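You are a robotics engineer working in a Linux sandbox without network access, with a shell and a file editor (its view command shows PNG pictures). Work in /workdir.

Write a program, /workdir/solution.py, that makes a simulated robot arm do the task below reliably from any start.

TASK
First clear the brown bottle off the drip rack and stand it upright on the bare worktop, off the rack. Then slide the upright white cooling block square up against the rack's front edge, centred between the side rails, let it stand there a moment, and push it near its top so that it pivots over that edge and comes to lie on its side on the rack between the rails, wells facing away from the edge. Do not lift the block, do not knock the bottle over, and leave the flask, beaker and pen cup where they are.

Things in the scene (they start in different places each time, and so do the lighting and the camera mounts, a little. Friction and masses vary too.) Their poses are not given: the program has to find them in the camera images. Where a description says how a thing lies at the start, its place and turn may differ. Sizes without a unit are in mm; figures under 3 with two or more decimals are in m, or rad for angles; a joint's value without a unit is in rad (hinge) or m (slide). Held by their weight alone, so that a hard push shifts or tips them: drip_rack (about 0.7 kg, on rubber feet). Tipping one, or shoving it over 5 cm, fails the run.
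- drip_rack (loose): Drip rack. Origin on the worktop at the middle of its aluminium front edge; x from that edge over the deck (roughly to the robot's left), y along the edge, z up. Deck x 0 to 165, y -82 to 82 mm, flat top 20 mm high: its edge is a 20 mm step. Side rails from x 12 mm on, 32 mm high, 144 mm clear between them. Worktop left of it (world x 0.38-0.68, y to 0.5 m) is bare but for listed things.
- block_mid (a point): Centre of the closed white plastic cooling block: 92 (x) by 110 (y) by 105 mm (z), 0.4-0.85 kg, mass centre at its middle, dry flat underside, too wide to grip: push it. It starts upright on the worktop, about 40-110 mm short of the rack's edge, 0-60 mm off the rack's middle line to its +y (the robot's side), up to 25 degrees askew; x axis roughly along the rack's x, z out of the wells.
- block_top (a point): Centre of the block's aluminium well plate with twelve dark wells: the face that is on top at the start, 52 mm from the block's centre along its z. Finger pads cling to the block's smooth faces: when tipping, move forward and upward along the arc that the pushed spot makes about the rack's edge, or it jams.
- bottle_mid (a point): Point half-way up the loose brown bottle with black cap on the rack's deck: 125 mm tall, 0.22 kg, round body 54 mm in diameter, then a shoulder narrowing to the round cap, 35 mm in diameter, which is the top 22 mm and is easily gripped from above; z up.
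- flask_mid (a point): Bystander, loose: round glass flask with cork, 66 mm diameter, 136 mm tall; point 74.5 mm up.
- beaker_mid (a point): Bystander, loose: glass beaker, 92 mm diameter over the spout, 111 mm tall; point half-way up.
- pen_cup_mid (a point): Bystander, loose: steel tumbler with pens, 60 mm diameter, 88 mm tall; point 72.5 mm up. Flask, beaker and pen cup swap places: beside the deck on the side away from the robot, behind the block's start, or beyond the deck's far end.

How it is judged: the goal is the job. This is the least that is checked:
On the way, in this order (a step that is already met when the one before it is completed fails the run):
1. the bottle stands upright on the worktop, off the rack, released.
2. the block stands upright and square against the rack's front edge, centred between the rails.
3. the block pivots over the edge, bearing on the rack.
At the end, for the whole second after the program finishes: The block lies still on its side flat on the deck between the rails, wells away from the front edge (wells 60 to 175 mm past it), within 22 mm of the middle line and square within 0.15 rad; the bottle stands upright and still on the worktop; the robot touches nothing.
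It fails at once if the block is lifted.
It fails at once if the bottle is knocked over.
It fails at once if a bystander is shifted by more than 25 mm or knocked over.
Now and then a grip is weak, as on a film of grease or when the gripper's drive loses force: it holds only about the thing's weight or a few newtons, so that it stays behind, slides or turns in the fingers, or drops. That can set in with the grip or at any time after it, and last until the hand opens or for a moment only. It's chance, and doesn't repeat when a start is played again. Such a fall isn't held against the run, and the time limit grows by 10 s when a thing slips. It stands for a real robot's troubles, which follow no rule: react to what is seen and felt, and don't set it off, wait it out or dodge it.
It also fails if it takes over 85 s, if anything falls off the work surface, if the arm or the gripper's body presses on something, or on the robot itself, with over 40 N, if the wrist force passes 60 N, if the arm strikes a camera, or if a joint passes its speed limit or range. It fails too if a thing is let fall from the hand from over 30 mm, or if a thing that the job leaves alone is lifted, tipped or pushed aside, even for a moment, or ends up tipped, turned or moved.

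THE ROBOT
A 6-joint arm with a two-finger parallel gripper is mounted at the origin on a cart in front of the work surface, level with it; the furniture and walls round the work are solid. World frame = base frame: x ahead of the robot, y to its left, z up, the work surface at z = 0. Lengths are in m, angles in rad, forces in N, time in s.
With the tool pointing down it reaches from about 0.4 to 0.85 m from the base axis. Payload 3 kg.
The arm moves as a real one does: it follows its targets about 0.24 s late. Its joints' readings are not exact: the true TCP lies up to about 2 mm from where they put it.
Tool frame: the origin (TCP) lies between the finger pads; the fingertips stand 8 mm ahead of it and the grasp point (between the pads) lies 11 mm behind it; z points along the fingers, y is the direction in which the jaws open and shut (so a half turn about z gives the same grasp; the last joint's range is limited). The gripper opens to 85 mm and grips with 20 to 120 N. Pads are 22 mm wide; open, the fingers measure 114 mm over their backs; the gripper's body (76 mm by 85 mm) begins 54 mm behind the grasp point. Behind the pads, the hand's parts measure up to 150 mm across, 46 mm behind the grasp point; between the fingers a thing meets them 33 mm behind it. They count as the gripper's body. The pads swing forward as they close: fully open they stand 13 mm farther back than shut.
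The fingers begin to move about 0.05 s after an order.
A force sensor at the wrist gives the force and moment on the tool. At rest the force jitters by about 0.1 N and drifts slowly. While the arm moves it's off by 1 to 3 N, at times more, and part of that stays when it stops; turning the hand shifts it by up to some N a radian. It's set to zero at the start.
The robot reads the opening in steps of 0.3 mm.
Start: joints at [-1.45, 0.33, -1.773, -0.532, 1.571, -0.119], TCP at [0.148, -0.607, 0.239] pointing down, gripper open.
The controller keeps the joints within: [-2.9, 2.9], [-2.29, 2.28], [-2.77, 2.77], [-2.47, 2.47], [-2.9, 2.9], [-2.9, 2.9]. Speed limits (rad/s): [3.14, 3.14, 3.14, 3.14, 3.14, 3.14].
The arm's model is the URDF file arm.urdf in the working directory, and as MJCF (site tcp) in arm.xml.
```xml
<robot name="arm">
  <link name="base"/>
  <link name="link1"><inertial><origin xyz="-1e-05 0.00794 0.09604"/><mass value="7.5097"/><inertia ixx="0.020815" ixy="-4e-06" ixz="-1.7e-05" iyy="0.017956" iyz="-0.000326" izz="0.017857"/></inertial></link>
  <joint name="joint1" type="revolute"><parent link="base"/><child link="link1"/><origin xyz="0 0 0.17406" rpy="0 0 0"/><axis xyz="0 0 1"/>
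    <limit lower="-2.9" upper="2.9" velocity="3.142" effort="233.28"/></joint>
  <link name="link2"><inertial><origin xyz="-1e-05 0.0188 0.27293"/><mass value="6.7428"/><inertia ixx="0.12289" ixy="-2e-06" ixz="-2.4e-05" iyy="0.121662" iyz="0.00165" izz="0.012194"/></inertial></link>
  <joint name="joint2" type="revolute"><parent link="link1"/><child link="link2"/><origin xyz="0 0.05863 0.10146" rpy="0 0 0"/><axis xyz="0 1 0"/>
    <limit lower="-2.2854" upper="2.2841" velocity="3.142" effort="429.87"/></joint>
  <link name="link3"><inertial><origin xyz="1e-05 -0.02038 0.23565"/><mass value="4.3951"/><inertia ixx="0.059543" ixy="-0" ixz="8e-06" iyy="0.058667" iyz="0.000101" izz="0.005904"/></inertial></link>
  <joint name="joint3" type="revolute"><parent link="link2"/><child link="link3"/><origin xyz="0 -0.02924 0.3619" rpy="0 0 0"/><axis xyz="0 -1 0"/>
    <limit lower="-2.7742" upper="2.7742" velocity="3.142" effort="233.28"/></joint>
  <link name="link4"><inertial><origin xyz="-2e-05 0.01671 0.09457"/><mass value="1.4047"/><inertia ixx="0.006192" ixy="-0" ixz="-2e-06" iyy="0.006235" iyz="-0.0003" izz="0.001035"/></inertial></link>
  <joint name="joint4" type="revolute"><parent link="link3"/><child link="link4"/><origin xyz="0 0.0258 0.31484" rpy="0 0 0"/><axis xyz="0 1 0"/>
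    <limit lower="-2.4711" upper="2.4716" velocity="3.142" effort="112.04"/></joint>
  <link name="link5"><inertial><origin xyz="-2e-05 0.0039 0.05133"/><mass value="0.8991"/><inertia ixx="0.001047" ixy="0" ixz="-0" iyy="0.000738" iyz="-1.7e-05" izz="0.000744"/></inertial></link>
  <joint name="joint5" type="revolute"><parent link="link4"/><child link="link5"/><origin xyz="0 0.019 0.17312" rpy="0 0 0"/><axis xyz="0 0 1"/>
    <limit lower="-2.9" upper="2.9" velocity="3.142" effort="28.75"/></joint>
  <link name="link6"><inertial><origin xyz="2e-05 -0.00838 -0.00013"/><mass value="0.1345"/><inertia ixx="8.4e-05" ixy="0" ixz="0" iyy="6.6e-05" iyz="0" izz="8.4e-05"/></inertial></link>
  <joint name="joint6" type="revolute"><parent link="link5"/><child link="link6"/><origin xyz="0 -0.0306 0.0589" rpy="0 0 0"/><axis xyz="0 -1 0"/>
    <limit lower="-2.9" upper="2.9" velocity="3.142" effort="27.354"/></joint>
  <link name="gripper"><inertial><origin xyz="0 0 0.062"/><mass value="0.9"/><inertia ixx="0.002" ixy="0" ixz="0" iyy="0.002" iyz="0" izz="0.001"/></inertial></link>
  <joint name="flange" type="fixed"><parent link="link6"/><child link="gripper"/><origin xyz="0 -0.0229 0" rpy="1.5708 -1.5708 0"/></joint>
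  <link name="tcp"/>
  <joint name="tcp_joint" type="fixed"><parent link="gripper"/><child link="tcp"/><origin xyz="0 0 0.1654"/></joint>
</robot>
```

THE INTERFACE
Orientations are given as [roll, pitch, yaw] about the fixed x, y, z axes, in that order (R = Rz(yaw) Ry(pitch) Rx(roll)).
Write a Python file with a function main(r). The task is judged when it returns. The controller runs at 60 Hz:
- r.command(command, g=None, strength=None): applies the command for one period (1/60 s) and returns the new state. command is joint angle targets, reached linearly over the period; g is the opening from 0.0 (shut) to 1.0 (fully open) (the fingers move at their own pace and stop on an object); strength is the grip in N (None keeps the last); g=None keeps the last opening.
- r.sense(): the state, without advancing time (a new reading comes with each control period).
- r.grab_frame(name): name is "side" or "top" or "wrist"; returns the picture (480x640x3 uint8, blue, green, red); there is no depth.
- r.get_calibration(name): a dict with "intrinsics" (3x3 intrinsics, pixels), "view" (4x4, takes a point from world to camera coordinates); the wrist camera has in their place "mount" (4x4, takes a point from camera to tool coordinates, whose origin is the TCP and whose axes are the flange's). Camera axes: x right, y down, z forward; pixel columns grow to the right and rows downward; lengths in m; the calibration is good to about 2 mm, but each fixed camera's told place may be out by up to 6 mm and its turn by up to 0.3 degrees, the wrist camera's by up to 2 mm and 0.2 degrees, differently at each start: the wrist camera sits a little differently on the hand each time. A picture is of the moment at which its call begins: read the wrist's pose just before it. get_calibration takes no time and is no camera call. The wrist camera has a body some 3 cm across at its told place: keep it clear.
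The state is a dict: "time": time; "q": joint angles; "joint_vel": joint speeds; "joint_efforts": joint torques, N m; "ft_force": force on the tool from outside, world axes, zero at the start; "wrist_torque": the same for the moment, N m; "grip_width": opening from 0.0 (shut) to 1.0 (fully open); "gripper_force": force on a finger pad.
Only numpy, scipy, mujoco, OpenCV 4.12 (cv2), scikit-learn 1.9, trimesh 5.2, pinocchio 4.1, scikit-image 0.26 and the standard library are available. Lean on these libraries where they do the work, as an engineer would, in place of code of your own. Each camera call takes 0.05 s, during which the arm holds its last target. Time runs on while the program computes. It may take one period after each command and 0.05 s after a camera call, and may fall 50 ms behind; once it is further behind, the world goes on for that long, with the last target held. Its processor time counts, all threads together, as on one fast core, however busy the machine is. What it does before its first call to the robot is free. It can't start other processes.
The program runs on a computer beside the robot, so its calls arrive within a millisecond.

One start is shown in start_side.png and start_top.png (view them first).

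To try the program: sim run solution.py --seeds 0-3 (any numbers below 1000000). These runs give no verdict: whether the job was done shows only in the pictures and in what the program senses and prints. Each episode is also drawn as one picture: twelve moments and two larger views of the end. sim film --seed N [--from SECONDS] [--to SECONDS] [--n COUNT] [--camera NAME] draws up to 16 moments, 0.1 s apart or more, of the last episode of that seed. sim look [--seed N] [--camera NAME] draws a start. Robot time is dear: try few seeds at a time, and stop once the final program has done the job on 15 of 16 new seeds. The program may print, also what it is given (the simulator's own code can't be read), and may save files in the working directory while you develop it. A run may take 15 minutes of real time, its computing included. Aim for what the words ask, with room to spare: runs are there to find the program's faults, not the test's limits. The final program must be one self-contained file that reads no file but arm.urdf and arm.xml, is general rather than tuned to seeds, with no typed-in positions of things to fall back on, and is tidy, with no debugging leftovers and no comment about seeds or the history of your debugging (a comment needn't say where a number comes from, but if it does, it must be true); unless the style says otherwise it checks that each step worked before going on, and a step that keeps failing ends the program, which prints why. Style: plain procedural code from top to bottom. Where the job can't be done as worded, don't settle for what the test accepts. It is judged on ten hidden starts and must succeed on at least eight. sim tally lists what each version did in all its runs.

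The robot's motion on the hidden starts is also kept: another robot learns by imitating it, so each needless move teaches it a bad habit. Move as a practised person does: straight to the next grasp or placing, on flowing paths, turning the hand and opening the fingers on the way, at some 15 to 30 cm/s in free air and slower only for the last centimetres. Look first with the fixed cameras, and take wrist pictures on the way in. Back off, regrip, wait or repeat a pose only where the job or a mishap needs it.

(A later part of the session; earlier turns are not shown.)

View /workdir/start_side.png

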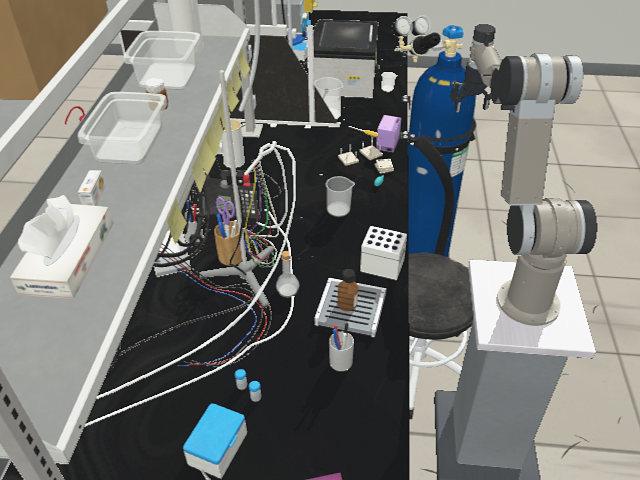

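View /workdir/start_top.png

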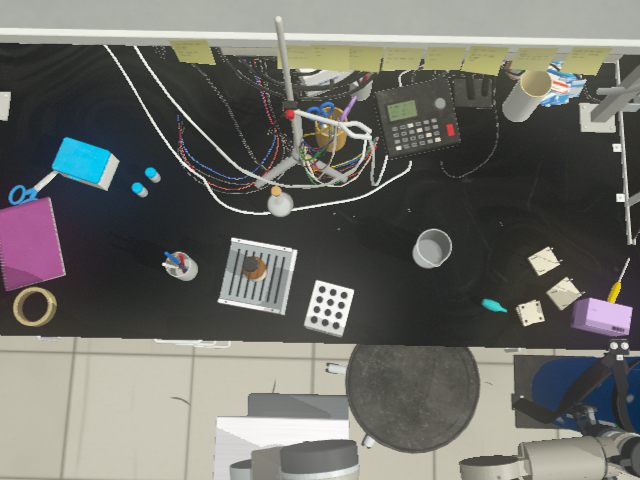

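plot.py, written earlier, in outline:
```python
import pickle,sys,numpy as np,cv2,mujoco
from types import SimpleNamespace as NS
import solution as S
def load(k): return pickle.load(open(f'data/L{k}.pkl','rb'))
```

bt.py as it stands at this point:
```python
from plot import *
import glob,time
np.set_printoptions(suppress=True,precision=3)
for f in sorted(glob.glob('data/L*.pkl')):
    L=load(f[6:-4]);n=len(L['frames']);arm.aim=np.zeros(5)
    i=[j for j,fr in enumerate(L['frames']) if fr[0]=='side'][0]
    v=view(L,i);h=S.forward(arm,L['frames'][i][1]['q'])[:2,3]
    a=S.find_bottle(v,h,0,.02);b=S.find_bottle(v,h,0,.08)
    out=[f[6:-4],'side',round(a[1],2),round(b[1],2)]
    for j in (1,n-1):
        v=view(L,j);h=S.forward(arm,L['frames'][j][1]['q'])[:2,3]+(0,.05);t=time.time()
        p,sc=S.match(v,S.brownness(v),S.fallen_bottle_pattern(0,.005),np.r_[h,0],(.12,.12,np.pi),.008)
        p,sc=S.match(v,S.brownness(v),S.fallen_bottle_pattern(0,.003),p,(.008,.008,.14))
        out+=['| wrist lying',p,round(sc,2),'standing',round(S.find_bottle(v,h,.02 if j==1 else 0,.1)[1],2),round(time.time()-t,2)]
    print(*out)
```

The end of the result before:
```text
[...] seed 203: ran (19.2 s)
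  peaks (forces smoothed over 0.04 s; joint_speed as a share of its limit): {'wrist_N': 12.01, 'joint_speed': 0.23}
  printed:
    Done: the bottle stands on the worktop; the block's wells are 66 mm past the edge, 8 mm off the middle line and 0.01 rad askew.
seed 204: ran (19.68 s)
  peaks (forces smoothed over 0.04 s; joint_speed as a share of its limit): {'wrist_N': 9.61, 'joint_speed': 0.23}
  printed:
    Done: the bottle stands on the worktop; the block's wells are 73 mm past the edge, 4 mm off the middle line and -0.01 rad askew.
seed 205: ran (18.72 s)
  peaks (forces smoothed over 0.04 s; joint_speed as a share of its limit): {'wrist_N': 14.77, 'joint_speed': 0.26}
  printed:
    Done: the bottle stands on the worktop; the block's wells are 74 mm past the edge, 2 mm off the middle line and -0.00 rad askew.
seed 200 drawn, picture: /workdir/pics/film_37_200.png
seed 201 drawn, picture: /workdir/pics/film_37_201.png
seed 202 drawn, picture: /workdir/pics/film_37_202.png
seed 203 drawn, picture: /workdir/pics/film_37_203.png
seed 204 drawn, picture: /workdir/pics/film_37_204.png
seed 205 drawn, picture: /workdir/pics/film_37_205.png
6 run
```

```bash
cd /workdir; sed -i 's|"""How far at least the bottle has slid down in the fingers; grip is its base.s place from the TCP when it was taken."""|"""How far at least the bottle has slid down in the fingers; grip runs from the TCP to its base as taken."""|' solution.py; awk 'length>120{print FILENAME": "FNR}' solution.py; sim run solution.py --seeds 206-210
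cat > mont.py <<'E'
import sys,glob,cv2,numpy as np
o=[]
for s in sys.argv[1:]:
    im=cv2.imread(sorted(glob.glob(f'pics/film_*_{s}.png'))[-1]);a=np.hstack([im[675:,:600],cv2.resize(im[800:1025,680:1040],(720,450))]);cv2.putText(a,s,(500,30),0,1,(0,255,255),2);o.append(cv2.resize(a,None,fx=.62,fy=.62,interpolation=cv2.INTER_AREA))
o+=[o[0]*0]*(len(o)%2);cv2.imwrite('m.png',np.vstack([np.hstack(o[i:i+2]) for i in range(0,len(o),2)]))
E
python mont.py $(seq 200 210)
```

View /workdir/m.png

```text
seed 206: ran (19.1 s)
  peaks (forces smoothed over 0.04 s; joint_speed as a share of its limit): {'wrist_N': 10.03, 'joint_speed': 0.22}
  printed:
    Done: the bottle stands on the worktop; the block's wells are 73 mm past the edge, 1 mm off the middle line and 0.02 rad askew.
seed 207: ran (18.93 s)
  peaks (forces smoothed over 0.04 s; joint_speed as a share of its limit): {'wrist_N': 12.81, 'joint_speed': 0.25}
  printed:
    Done: the bottle stands on the worktop; the block's wells are 76 mm past the edge, 5 mm off the middle line and 0.01 rad askew.
seed 208: ran (27.57 s)
  peaks (forces smoothed over 0.04 s; joint_speed as a share of its limit): {'wrist_N': 19.22, 'joint_speed': 0.56}
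  printed:
    The bottle slipped.
    Done: the bottle stands on the worktop; the block's wells are 75 mm past the edge, 3 mm off the middle line and 0.03 rad askew.
seed 209: ran (22.55 s)
  peaks (forces smoothed over 0.04 s; joint_speed as a share of its limit): {'wrist_N': 26.41, 'joint_speed': 0.59}
  printed:
    Done: the bottle stands on the worktop; the block's wells are 76 mm past the edge, -2 mm off the middle line and 0.01 rad askew.
seed 210: ran (22.52 s)
  peaks (forces smoothed over 0.04 s; joint_speed as a share of its limit): {'wrist_N': 13.06, 'joint_speed': 0.56}
  printed:
    Done: the bottle stands on the worktop; the block's wells are 75 mm past the edge, 2 mm off the middle line and 0.01 rad askew.
seed 206 drawn, picture: /workdir/pics/film_42_206.png
seed 207 drawn, picture: /workdir/pics/film_42_207.png
seed 208 drawn, picture: /workdir/pics/film_42_208.png
seed 209 drawn, picture: /workdir/pics/film_42_209.png
seed 210 drawn, picture: /workdir/pics/film_42_210.png
5 run
```

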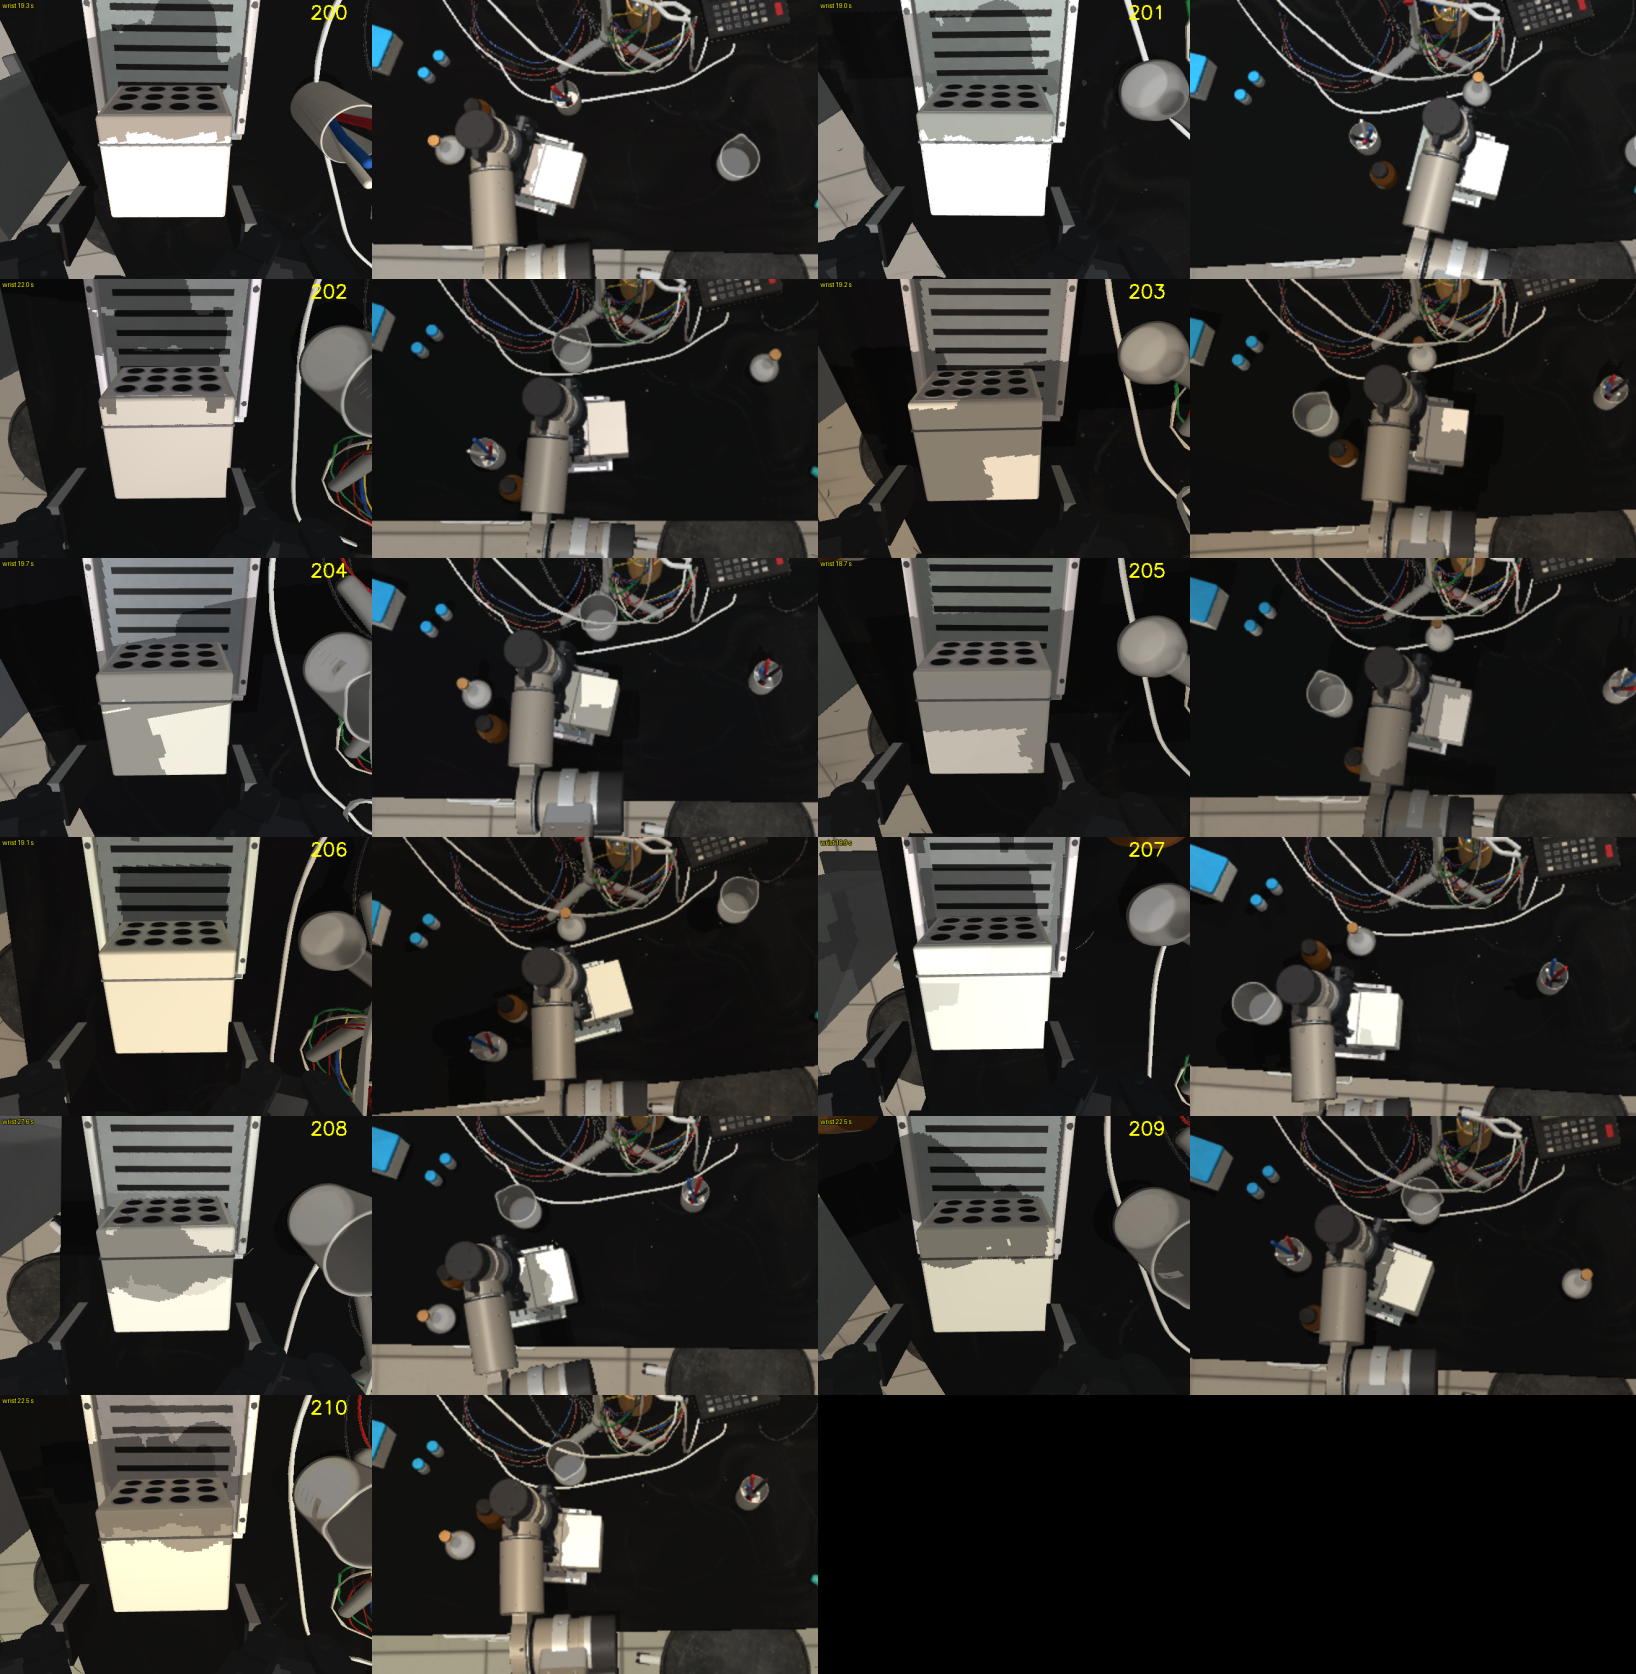

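```bash
cd /workdir; cat solution_dbg.py tail.py > dev.py; sim run dev.py --seeds 209 | tee o.txt; python plot.py $(awk '/ log /{print $2}' o.txt); sim tally | tail -8
```

View /workdir/p.png

```text
seed 209: ran (22.7 s)
  peaks (forces smoothed over 0.04 s; joint_speed as a share of its limit): {'wrist_N': 26.41, 'joint_speed': 0.59}
  printed:
    rack [0.4926 0.0109 1.2565] 0.64
    block [ 0.4049 -0.1149  1.4345] 0.68
    bottle [0.5222 0.1164] 0.38
    bottle [0.5236 0.1244] 0.44
    rack [0.4968 0.0182 1.2642] 0.54
    spot [0.416      0.21086572] 0.061000004
    4.48 gripped [5.239e-01 1.243e-01 1.304e-01 1.257e+00 4.000e-04] [-0.2 -0.3  1.7]
       grip [-0.0002 -0.0015 -0.1104]
       sag 0.0 0.37 [ 0.1 -1.2 -2.1] 30.07186617673142
       sag 0.0 0.37 [-0.  -0.7 -1.7] 30.073036875401158
    7.25 carried True [4.2060e-01 2.1850e-01 1.1010e-01 1.2566e+00 1.1000e-03] [-1.1  0.5  2.7]
    start [-0.1467  0.0445  0.1779] strain 1.1049043832665122
    block [ 0.4098 -0.1094  1.4282] 0.76
       seen [-0.148   0.0444  0.1641]
    10.75 side [-0.144  -0.0031  0.    ] [ 0.3797 -0.0994  0.0907 -0.2845 -0.3465] [-10.5   3.4   8. ]
    block [ 0.4529 -0.1213  1.2701] 0.75
       seen [-0.1463 -0.0003  0.0059]
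       slip [-0.0008  0.002   0.0003] 0.7 [ -3.7 -11.9   9.8]
       slip [-0.0007  0.002  -0.0008] 0.7 [ -3.1 -11.3   9.9]
    16.05 seated True 11.9 [ 0.47   -0.0791  0.0374  1.2613  0.3747] [ -6.1 -14.3  10.1]
       felt [-0.0453 -0.002  -0.0028]
    rack [0.4961 0.0154 1.2534] 0.68
    block [ 0.4868 -0.0309  1.2485] 0.73
       check [-0.0469 -0.0056 -0.0049]
    16.90 tip [ 0.4647 -0.0904  0.0553  1.2615  0.3796] [-0.1  0.2 -0.5]
    20.85 tipped [ 0.5158  0.0679  0.1605  1.2645 -0.1461] [-0.3  0.3  0.8]
       rack [0.4964 0.0156 1.2552] 0.5870434045791626
       lying [ 0.0762 -0.0023  0.0093] 0.45
    Done: the bottle stands on the worktop and the block lies on the rack.
    log 3432905931 qmin [-1.45 -0.25 -2.51 -1.42  1.43 -2.02] Fpeak 28.8 at 10.17
seed 209 drawn, picture: /workdir/pics/film_43_209.png
1 run
version 10, fault.py: 1 runs, on seeds 103; peak wrist force 27 N, highest fall 17 mm, largest shift of a thing to be left alone 3 mm
version 11, fault.py: 1 runs, on seeds 101; peak wrist force 5 N, highest fall 22 mm, largest shift of a thing to be left alone 0 mm
version 12, fault.py: 1 runs, on seeds 100; peak wrist force 18 N, highest fall 12 mm, largest shift of a thing to be left alone 2 mm
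version 13, fault.py: 1 runs, on seeds 101; peak wrist force 11 N, highest fall 22 mm, largest shift of a thing to be left alone 0 mm
version 14, fault.py: 1 runs, on seeds 4; peak wrist force 5 N, highest fall 0 mm, largest shift of a thing to be left alone 0 mm
version 15, solution.py: 6 runs, on seeds 200-205; peak wrist force 15 N, highest fall 0 mm, largest shift of a thing to be left alone 0 mm
version 16, solution.py as it stands: 5 runs, on seeds 206-210; peak wrist force 26 N, highest fall 1 mm, largest shift of a thing to be left alone 0 mm
version 17, dev.py: 1 runs, on seeds 209; peak wrist force 26 N, highest fall 0 mm, largest shift of a thing to be left alone 0 mm
```

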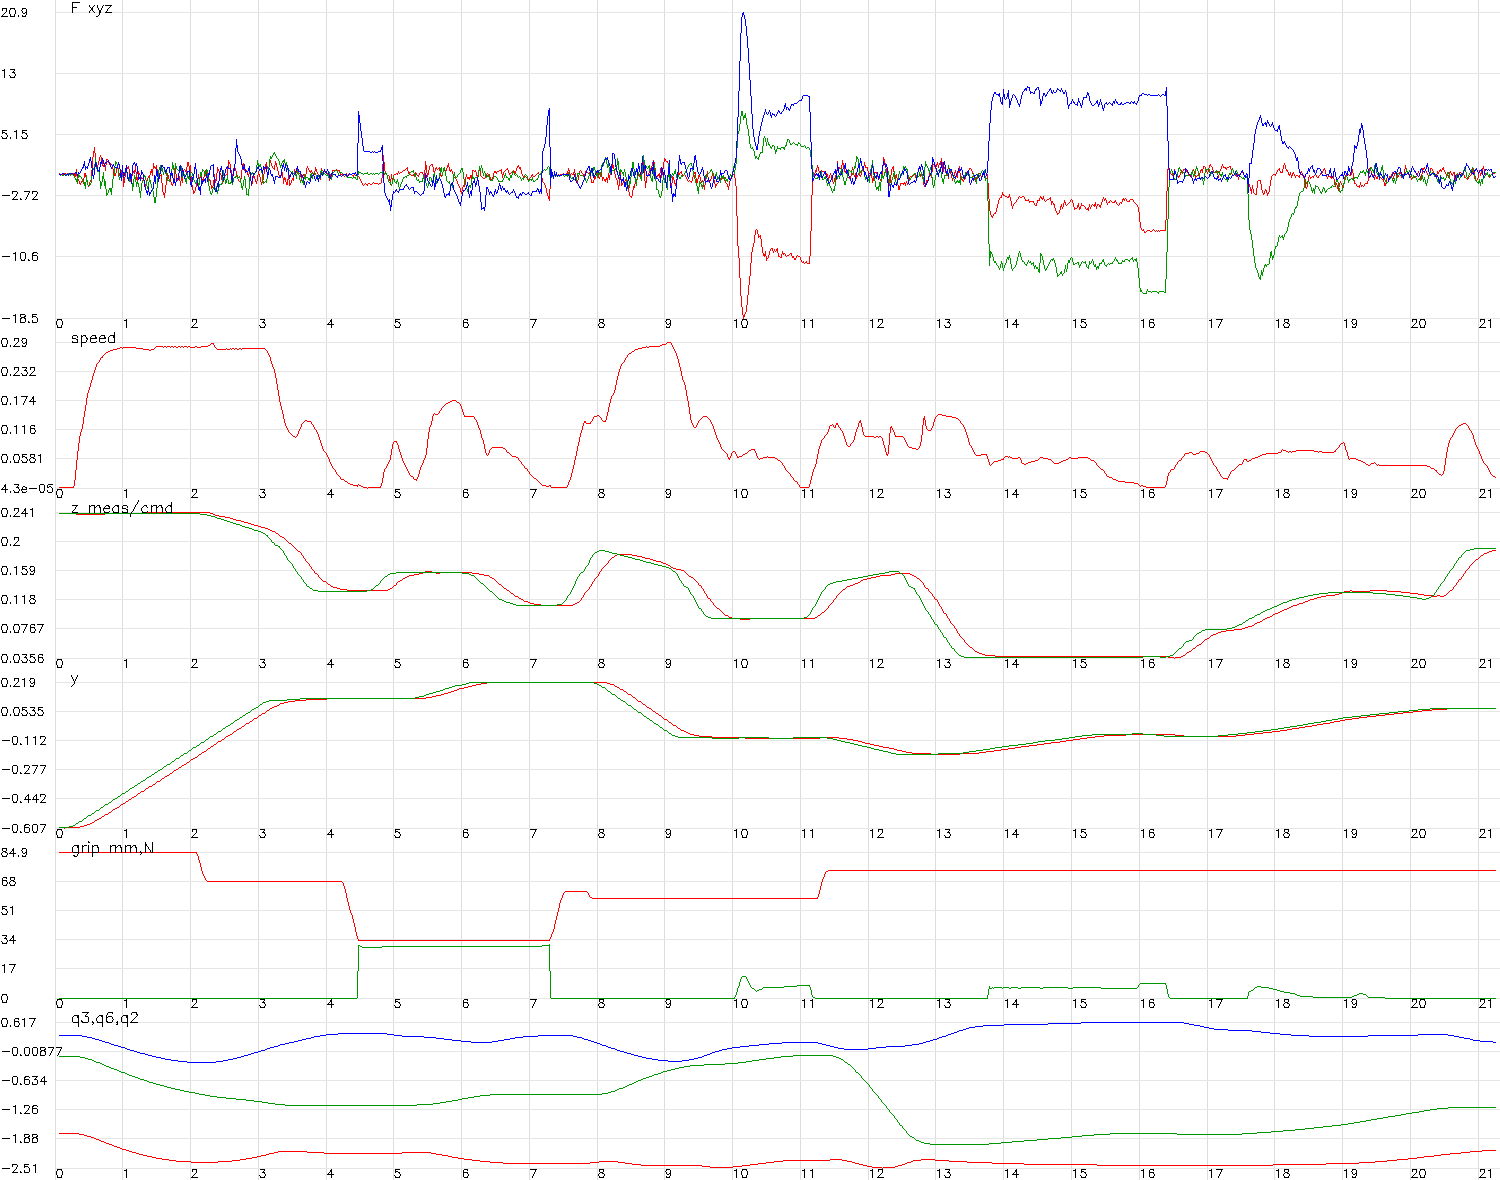

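```bash
cd /workdir; sim run solution.py --seeds 211-215; python mont.py $(seq 211 215); sim tally | grep solution.py; grep -nE "DBG|seed|mark\(|pickle" solution.py
```

View /workdir/m.png

```text
seed 211: ran (22.57 s)
  peaks (forces smoothed over 0.04 s; joint_speed as a share of its limit): {'wrist_N': 11.23, 'joint_speed': 0.54}
  printed:
    Done: the bottle stands on the worktop; the block's wells are 69 mm past the edge, 2 mm off the middle line and 0.02 rad askew.
seed 212: ran (19.68 s)
  peaks (forces smoothed over 0.04 s; joint_speed as a share of its limit): {'wrist_N': 9.8, 'joint_speed': 0.28}
  printed:
    Done: the bottle stands on the worktop; the block's wells are 76 mm past the edge, 3 mm off the middle line and 0.02 rad askew.
seed 213: ran (19.45 s)
  peaks (forces smoothed over 0.04 s; joint_speed as a share of its limit): {'wrist_N': 13.47, 'joint_speed': 0.22}
  printed:
    Done: the bottle stands on the worktop; the block's wells are 75 mm past the edge, 2 mm off the middle line and 0.01 rad askew.
seed 214: ran (19.4 s)
  peaks (forces smoothed over 0.04 s; joint_speed as a share of its limit): {'wrist_N': 9.95, 'joint_speed': 0.31}
  printed:
    The block did not go over.
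    Stopped: cannot see the block (score 0.14)
seed 215: ran (18.88 s)
  peaks (forces smoothed over 0.04 s; joint_speed as a share of its limit): {'wrist_N': 7.9, 'joint_speed': 0.27}
  printed:
    Done: the bottle stands on the worktop; the block's wells are 74 mm past the edge, 0 mm off the middle line and 0.02 rad askew.
seed 211 drawn, picture: /workdir/pics/film_48_211.png
seed 212 drawn, picture: /workdir/pics/film_48_212.png
seed 213 drawn, picture: /workdir/pics/film_48_213.png
seed 214 drawn, picture: /workdir/pics/film_48_214.png
seed 215 drawn, picture: /workdir/pics/film_48_215.png
5 run
version 15, solution.py: 6 runs, on seeds 200-205; peak wrist force 15 N, highest fall 0 mm, largest shift of a thing to be left alone 0 mm
version 16, solution.py as it stands: 10 runs, on seeds 206-215; peak wrist force 26 N, highest fall 1 mm, largest shift of a thing to be left alone 0 mm
```

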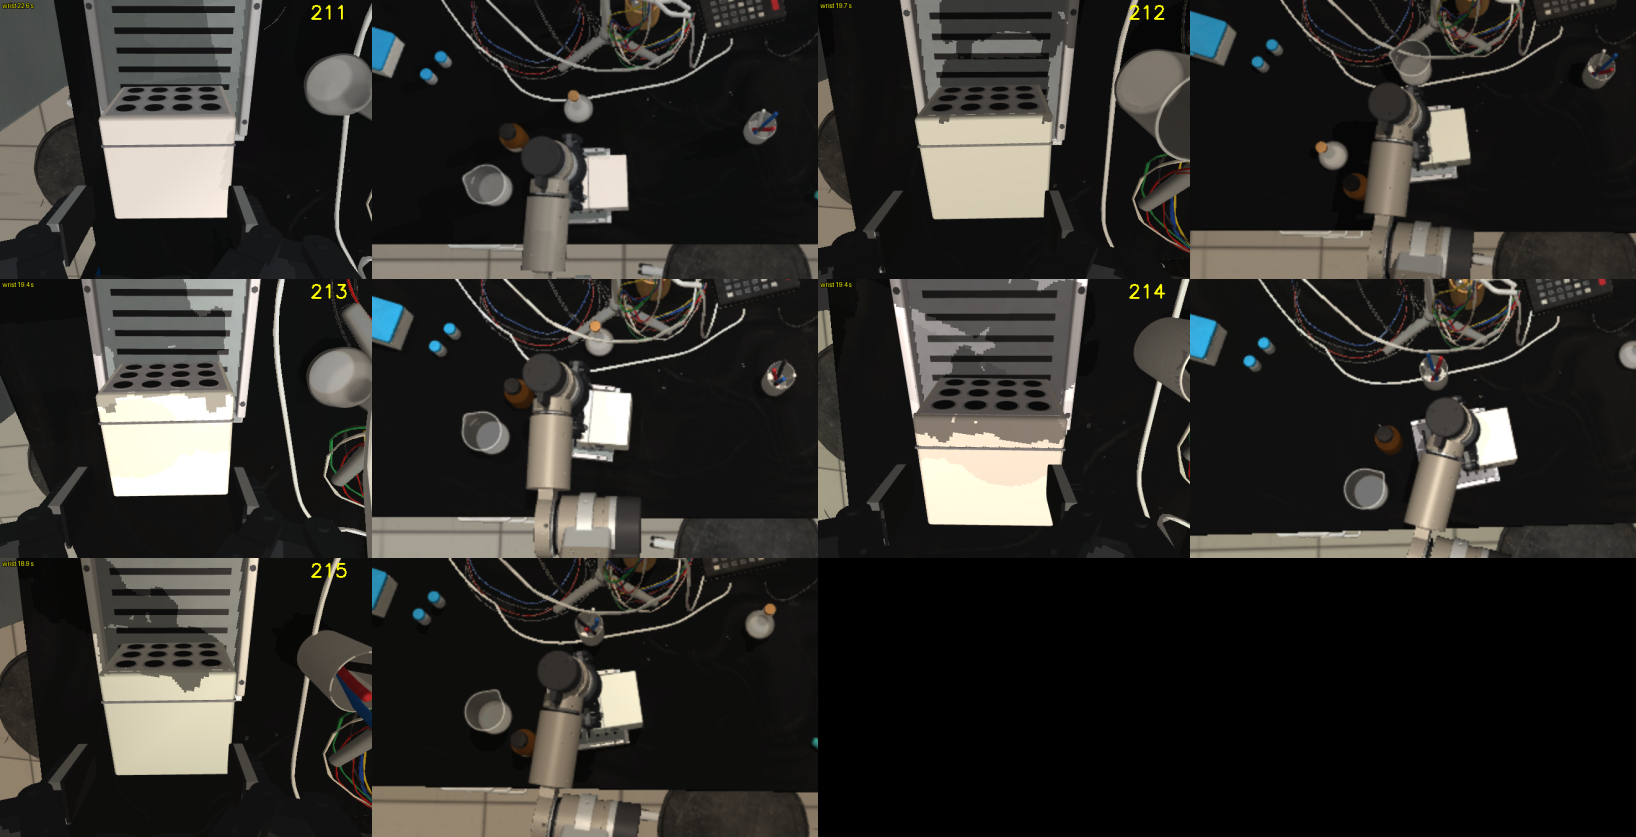

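```bash
cd /workdir; cat solution_dbg.py tail.py > dev.py; sim run dev.py --seeds 214 | tee o.txt | tail -12; K=$(awk '/ log /{print $2}' o.txt); cat > ly.py <<'E'
from plot import *
import glob
o=[]
for f in sorted(glob.glob('data/L*.pkl')):
    L=load(f[6:-4]);idx=[j for j,fr in enumerate(L['frames'][:-3]) if fr[0]=='side']
    if len(idx)<3: continue
    v=view(L,0);rack=S.survey(v)[0];v1=view(L,idx[1]);rack,_=S.find_rack(v1,rack,.024);r=[f[6:-4]]
    for j in (idx[2],idx[1]):
      v=view(L,j);b=S.brightness(v)
      for ch in (b,np.log(b+.15)):
        w,sc=S.match(v,ch,S.lying_well_pattern(),S.to_world(rack,(.08,0,0)),(.04,.028,.2));r+=[(S.to_local(rack,w)[:2]*1000).round(1),round(sc,2)]
    print(*r)
    v=view(L,idx[2]);u,w=S.project(v,np.array([[.07,0,.07]]),rack[None]);u,w=int(u[0,0]),int(w[0,0]);im=cv2.resize(v.image[w-50:w+50,u-50:u+50],None,fx=3,fy=3);cv2.putText(im,f[6:-4],(0,20),0,.7,(0,0,255),2);o.append(im)
o+=[o[0]*0]*(-len(o)%4);cv2.imwrite('m.png',np.vstack([np.hstack(o[i:i+4]) for i in range(0,len(o),4)]))
E
python ly.py
```

View /workdir/m.png

```text
       check [-0.0462 -0.0014 -0.003 ]
    13.57 tip [ 0.5303 -0.2573  0.0527  1.7498  0.3835] [ 1.  -0.5  0.4]
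    17.53 tipped [ 0.4988 -0.0945  0.161   1.748  -0.1443] [ 0.9  0.6 -0.6]
       rack [ 0.5133 -0.1404  1.7517] 0.38138800859451294
       lying [ 0.0679  0.0228 -0.0056] 0.28
    The block did not go over.
    rack [ 0.5131 -0.1403  1.7523] 0.35
    block [ 0.5455 -0.1843  1.8262] 0.14
    Stopped: cannot see the block (score 0.14)
    log 3290242502 qmin [-1.45  0.08 -2.33 -1.18  1.44 -2.46] Fpeak 12.3 at 12.72
seed 214 drawn, picture: /workdir/pics/film_49_214.png
1 run
1056944127 [75.4  4.9] 0.38 [75.3  4.9] 0.39 [ 86.3 -11. ] 0.24 [ 86.4 -10.7] 0.19
1246352753 [69.4  8.2] 0.57 [69.5  8.1] 0.59 [90.4 16.2] 0.21 [90.6 15.3] 0.16
2532197832 [69.1  1.3] 0.45 [69.3  1.1] 0.47 [90.1 16. ] 0.2 [90.1 14.7] 0.15
3246397587 [75.8  0.7] 0.41 [75.9  0.6] 0.47 [105.3  15.1] 0.3 [105.6  14.2] 0.24
3290242502 [69.1 22.1] 0.28 [68.7 -3. ] 0.31 [70.6  8.5] 0.19 [102.9  -5.4] 0.03
3432905931 [76.5 -2.4] 0.45 [76.5 -2.4] 0.41 [103.   20.4] 0.32 [102.8  20.2] 0.23
4067070008 [76.1  0.9] 0.4 [76.1  0.7] 0.41 [107.4 -12. ] 0.22 [107.5 -11.7] 0.18
```

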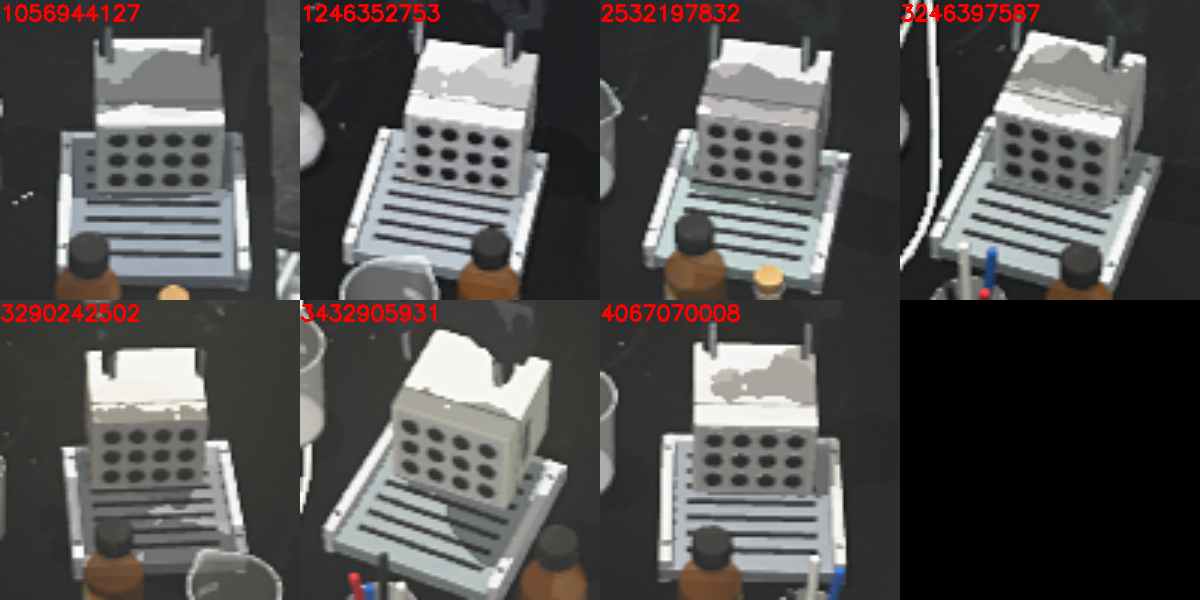

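```bash
cd /workdir; grep -E "^    (rack|block|bottle)" o.txt; cat > ly2.py <<'E'
from plot import *
import glob
for f in sorted(glob.glob('data/L*.pkl')):
    L=load(f[6:-4]);idx=[j for j,fr in enumerate(L['frames'][:-3]) if fr[0]=='side']
    if len(idx)<3: continue
    v=view(L,0);rack=S.survey(v)[0];v1=view(L,idx[1]);rack,_=S.find_rack(v1,rack,.024)
    for dim in (1,.6):
     r=[f[6:-4],dim]
     for j in (idx[2],idx[1]):
      v=view(L,j);b=S.brightness(v)*dim;ch=2*np.log(b+.15);p=S.rack_pattern()
      rk,s0=S.match(v,ch,p[p[:,0,0]>.08],rack,(.009,.009,.04),.003)
      w,sc=S.match(v,ch,S.lying_well_pattern(),S.to_world(rk,(.08,0,0)),(.04,.02,.2))
      u,su=S.match(v,ch,S.well_pattern(),S.to_world(rk,(-.066,0,0)),(.032,.02,.14))
      r+=['|',round(s0,2),(S.to_local(rk,w)[:2]*1000).round(1),'ly',round(sc,2),'up',round(su,2)]
     print(*r)
E
python ly2.py
```

```text
    rack [ 0.5061 -0.1522  1.7441] 0.61
    block [ 0.4802 -0.2868  1.3308] 0.68
    bottle [ 0.4908 -0.0856] 0.37
    bottle [ 0.494  -0.0811] 0.44
    rack [ 0.5096 -0.1461  1.7477] 0.62
    block [ 0.4833 -0.2808  1.3315] 0.67
    rack [ 0.5127 -0.1421  1.7492] 0.58
    block [ 0.5223 -0.1873  1.7461] 0.69
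    rack [ 0.5131 -0.1403  1.7523] 0.35
    block [ 0.5455 -0.1843  1.8262] 0.14
1056944127 1 | 0.77 [75.6  5. ] ly 0.67 up 0.12 | 0.77 [ 86.8 -11.3] ly 0.35 up 0.83
1056944127 0.6 | 0.74 [75.5  5.1] ly 0.63 up 0.12 | 0.75 [ 86.6 -11. ] ly 0.33 up 0.8
1246352753 1 | 0.75 [67.2  7.7] ly 0.86 up 0.19 | 0.74 [90.7 16. ] ly 0.27 up 0.86
1246352753 0.6 | 0.73 [67.2  7.6] ly 0.82 up 0.18 | 0.72 [90.8 16.2] ly 0.26 up 0.84
2532197832 1 | 0.74 [66.8  0.9] ly 0.75 up 0.17 | 0.75 [69.3 -8.8] ly 0.27 up 0.85
2532197832 0.6 | 0.72 [67.2  1.5] ly 0.71 up 0.17 | 0.73 [69.4 -8.9] ly 0.25 up 0.83
3246397587 1 | 0.8 [75.6  0. ] ly 0.76 up 0.17 | 0.81 [86.2  5.5] ly 0.41 up 0.86
3246397587 0.6 | 0.78 [75.5  0.3] ly 0.71 up 0.16 | 0.79 [86.   6.3] ly 0.38 up 0.84
3290242502 1 | 0.57 [67.2 -2.5] ly 0.57 up 0.14 | 0.68 [70.6  9.2] ly 0.25 up 0.82
3290242502 0.6 | 0.54 [67.2 -2.4] ly 0.53 up 0.14 | 0.65 [70.5  9.3] ly 0.23 up 0.79
3432905931 1 | 0.75 [76.  -2.5] ly 0.69 up 0.11 | 0.82 [84.5 13.4] ly 0.4 up 0.84
3432905931 0.6 | 0.72 [76.  -2.3] ly 0.65 up 0.11 | 0.8 [84.7 13.3] ly 0.38 up 0.81
4067070008 1 | 0.73 [76.6  2.1] ly 0.69 up 0.14 | 0.73 [89.4  8.6] ly 0.3 up 0.82
4067070008 0.6 | 0.71 [76.6  1.8] ly 0.65 up 0.13 | 0.71 [89.5  7.2] ly 0.28 up 0.8
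```

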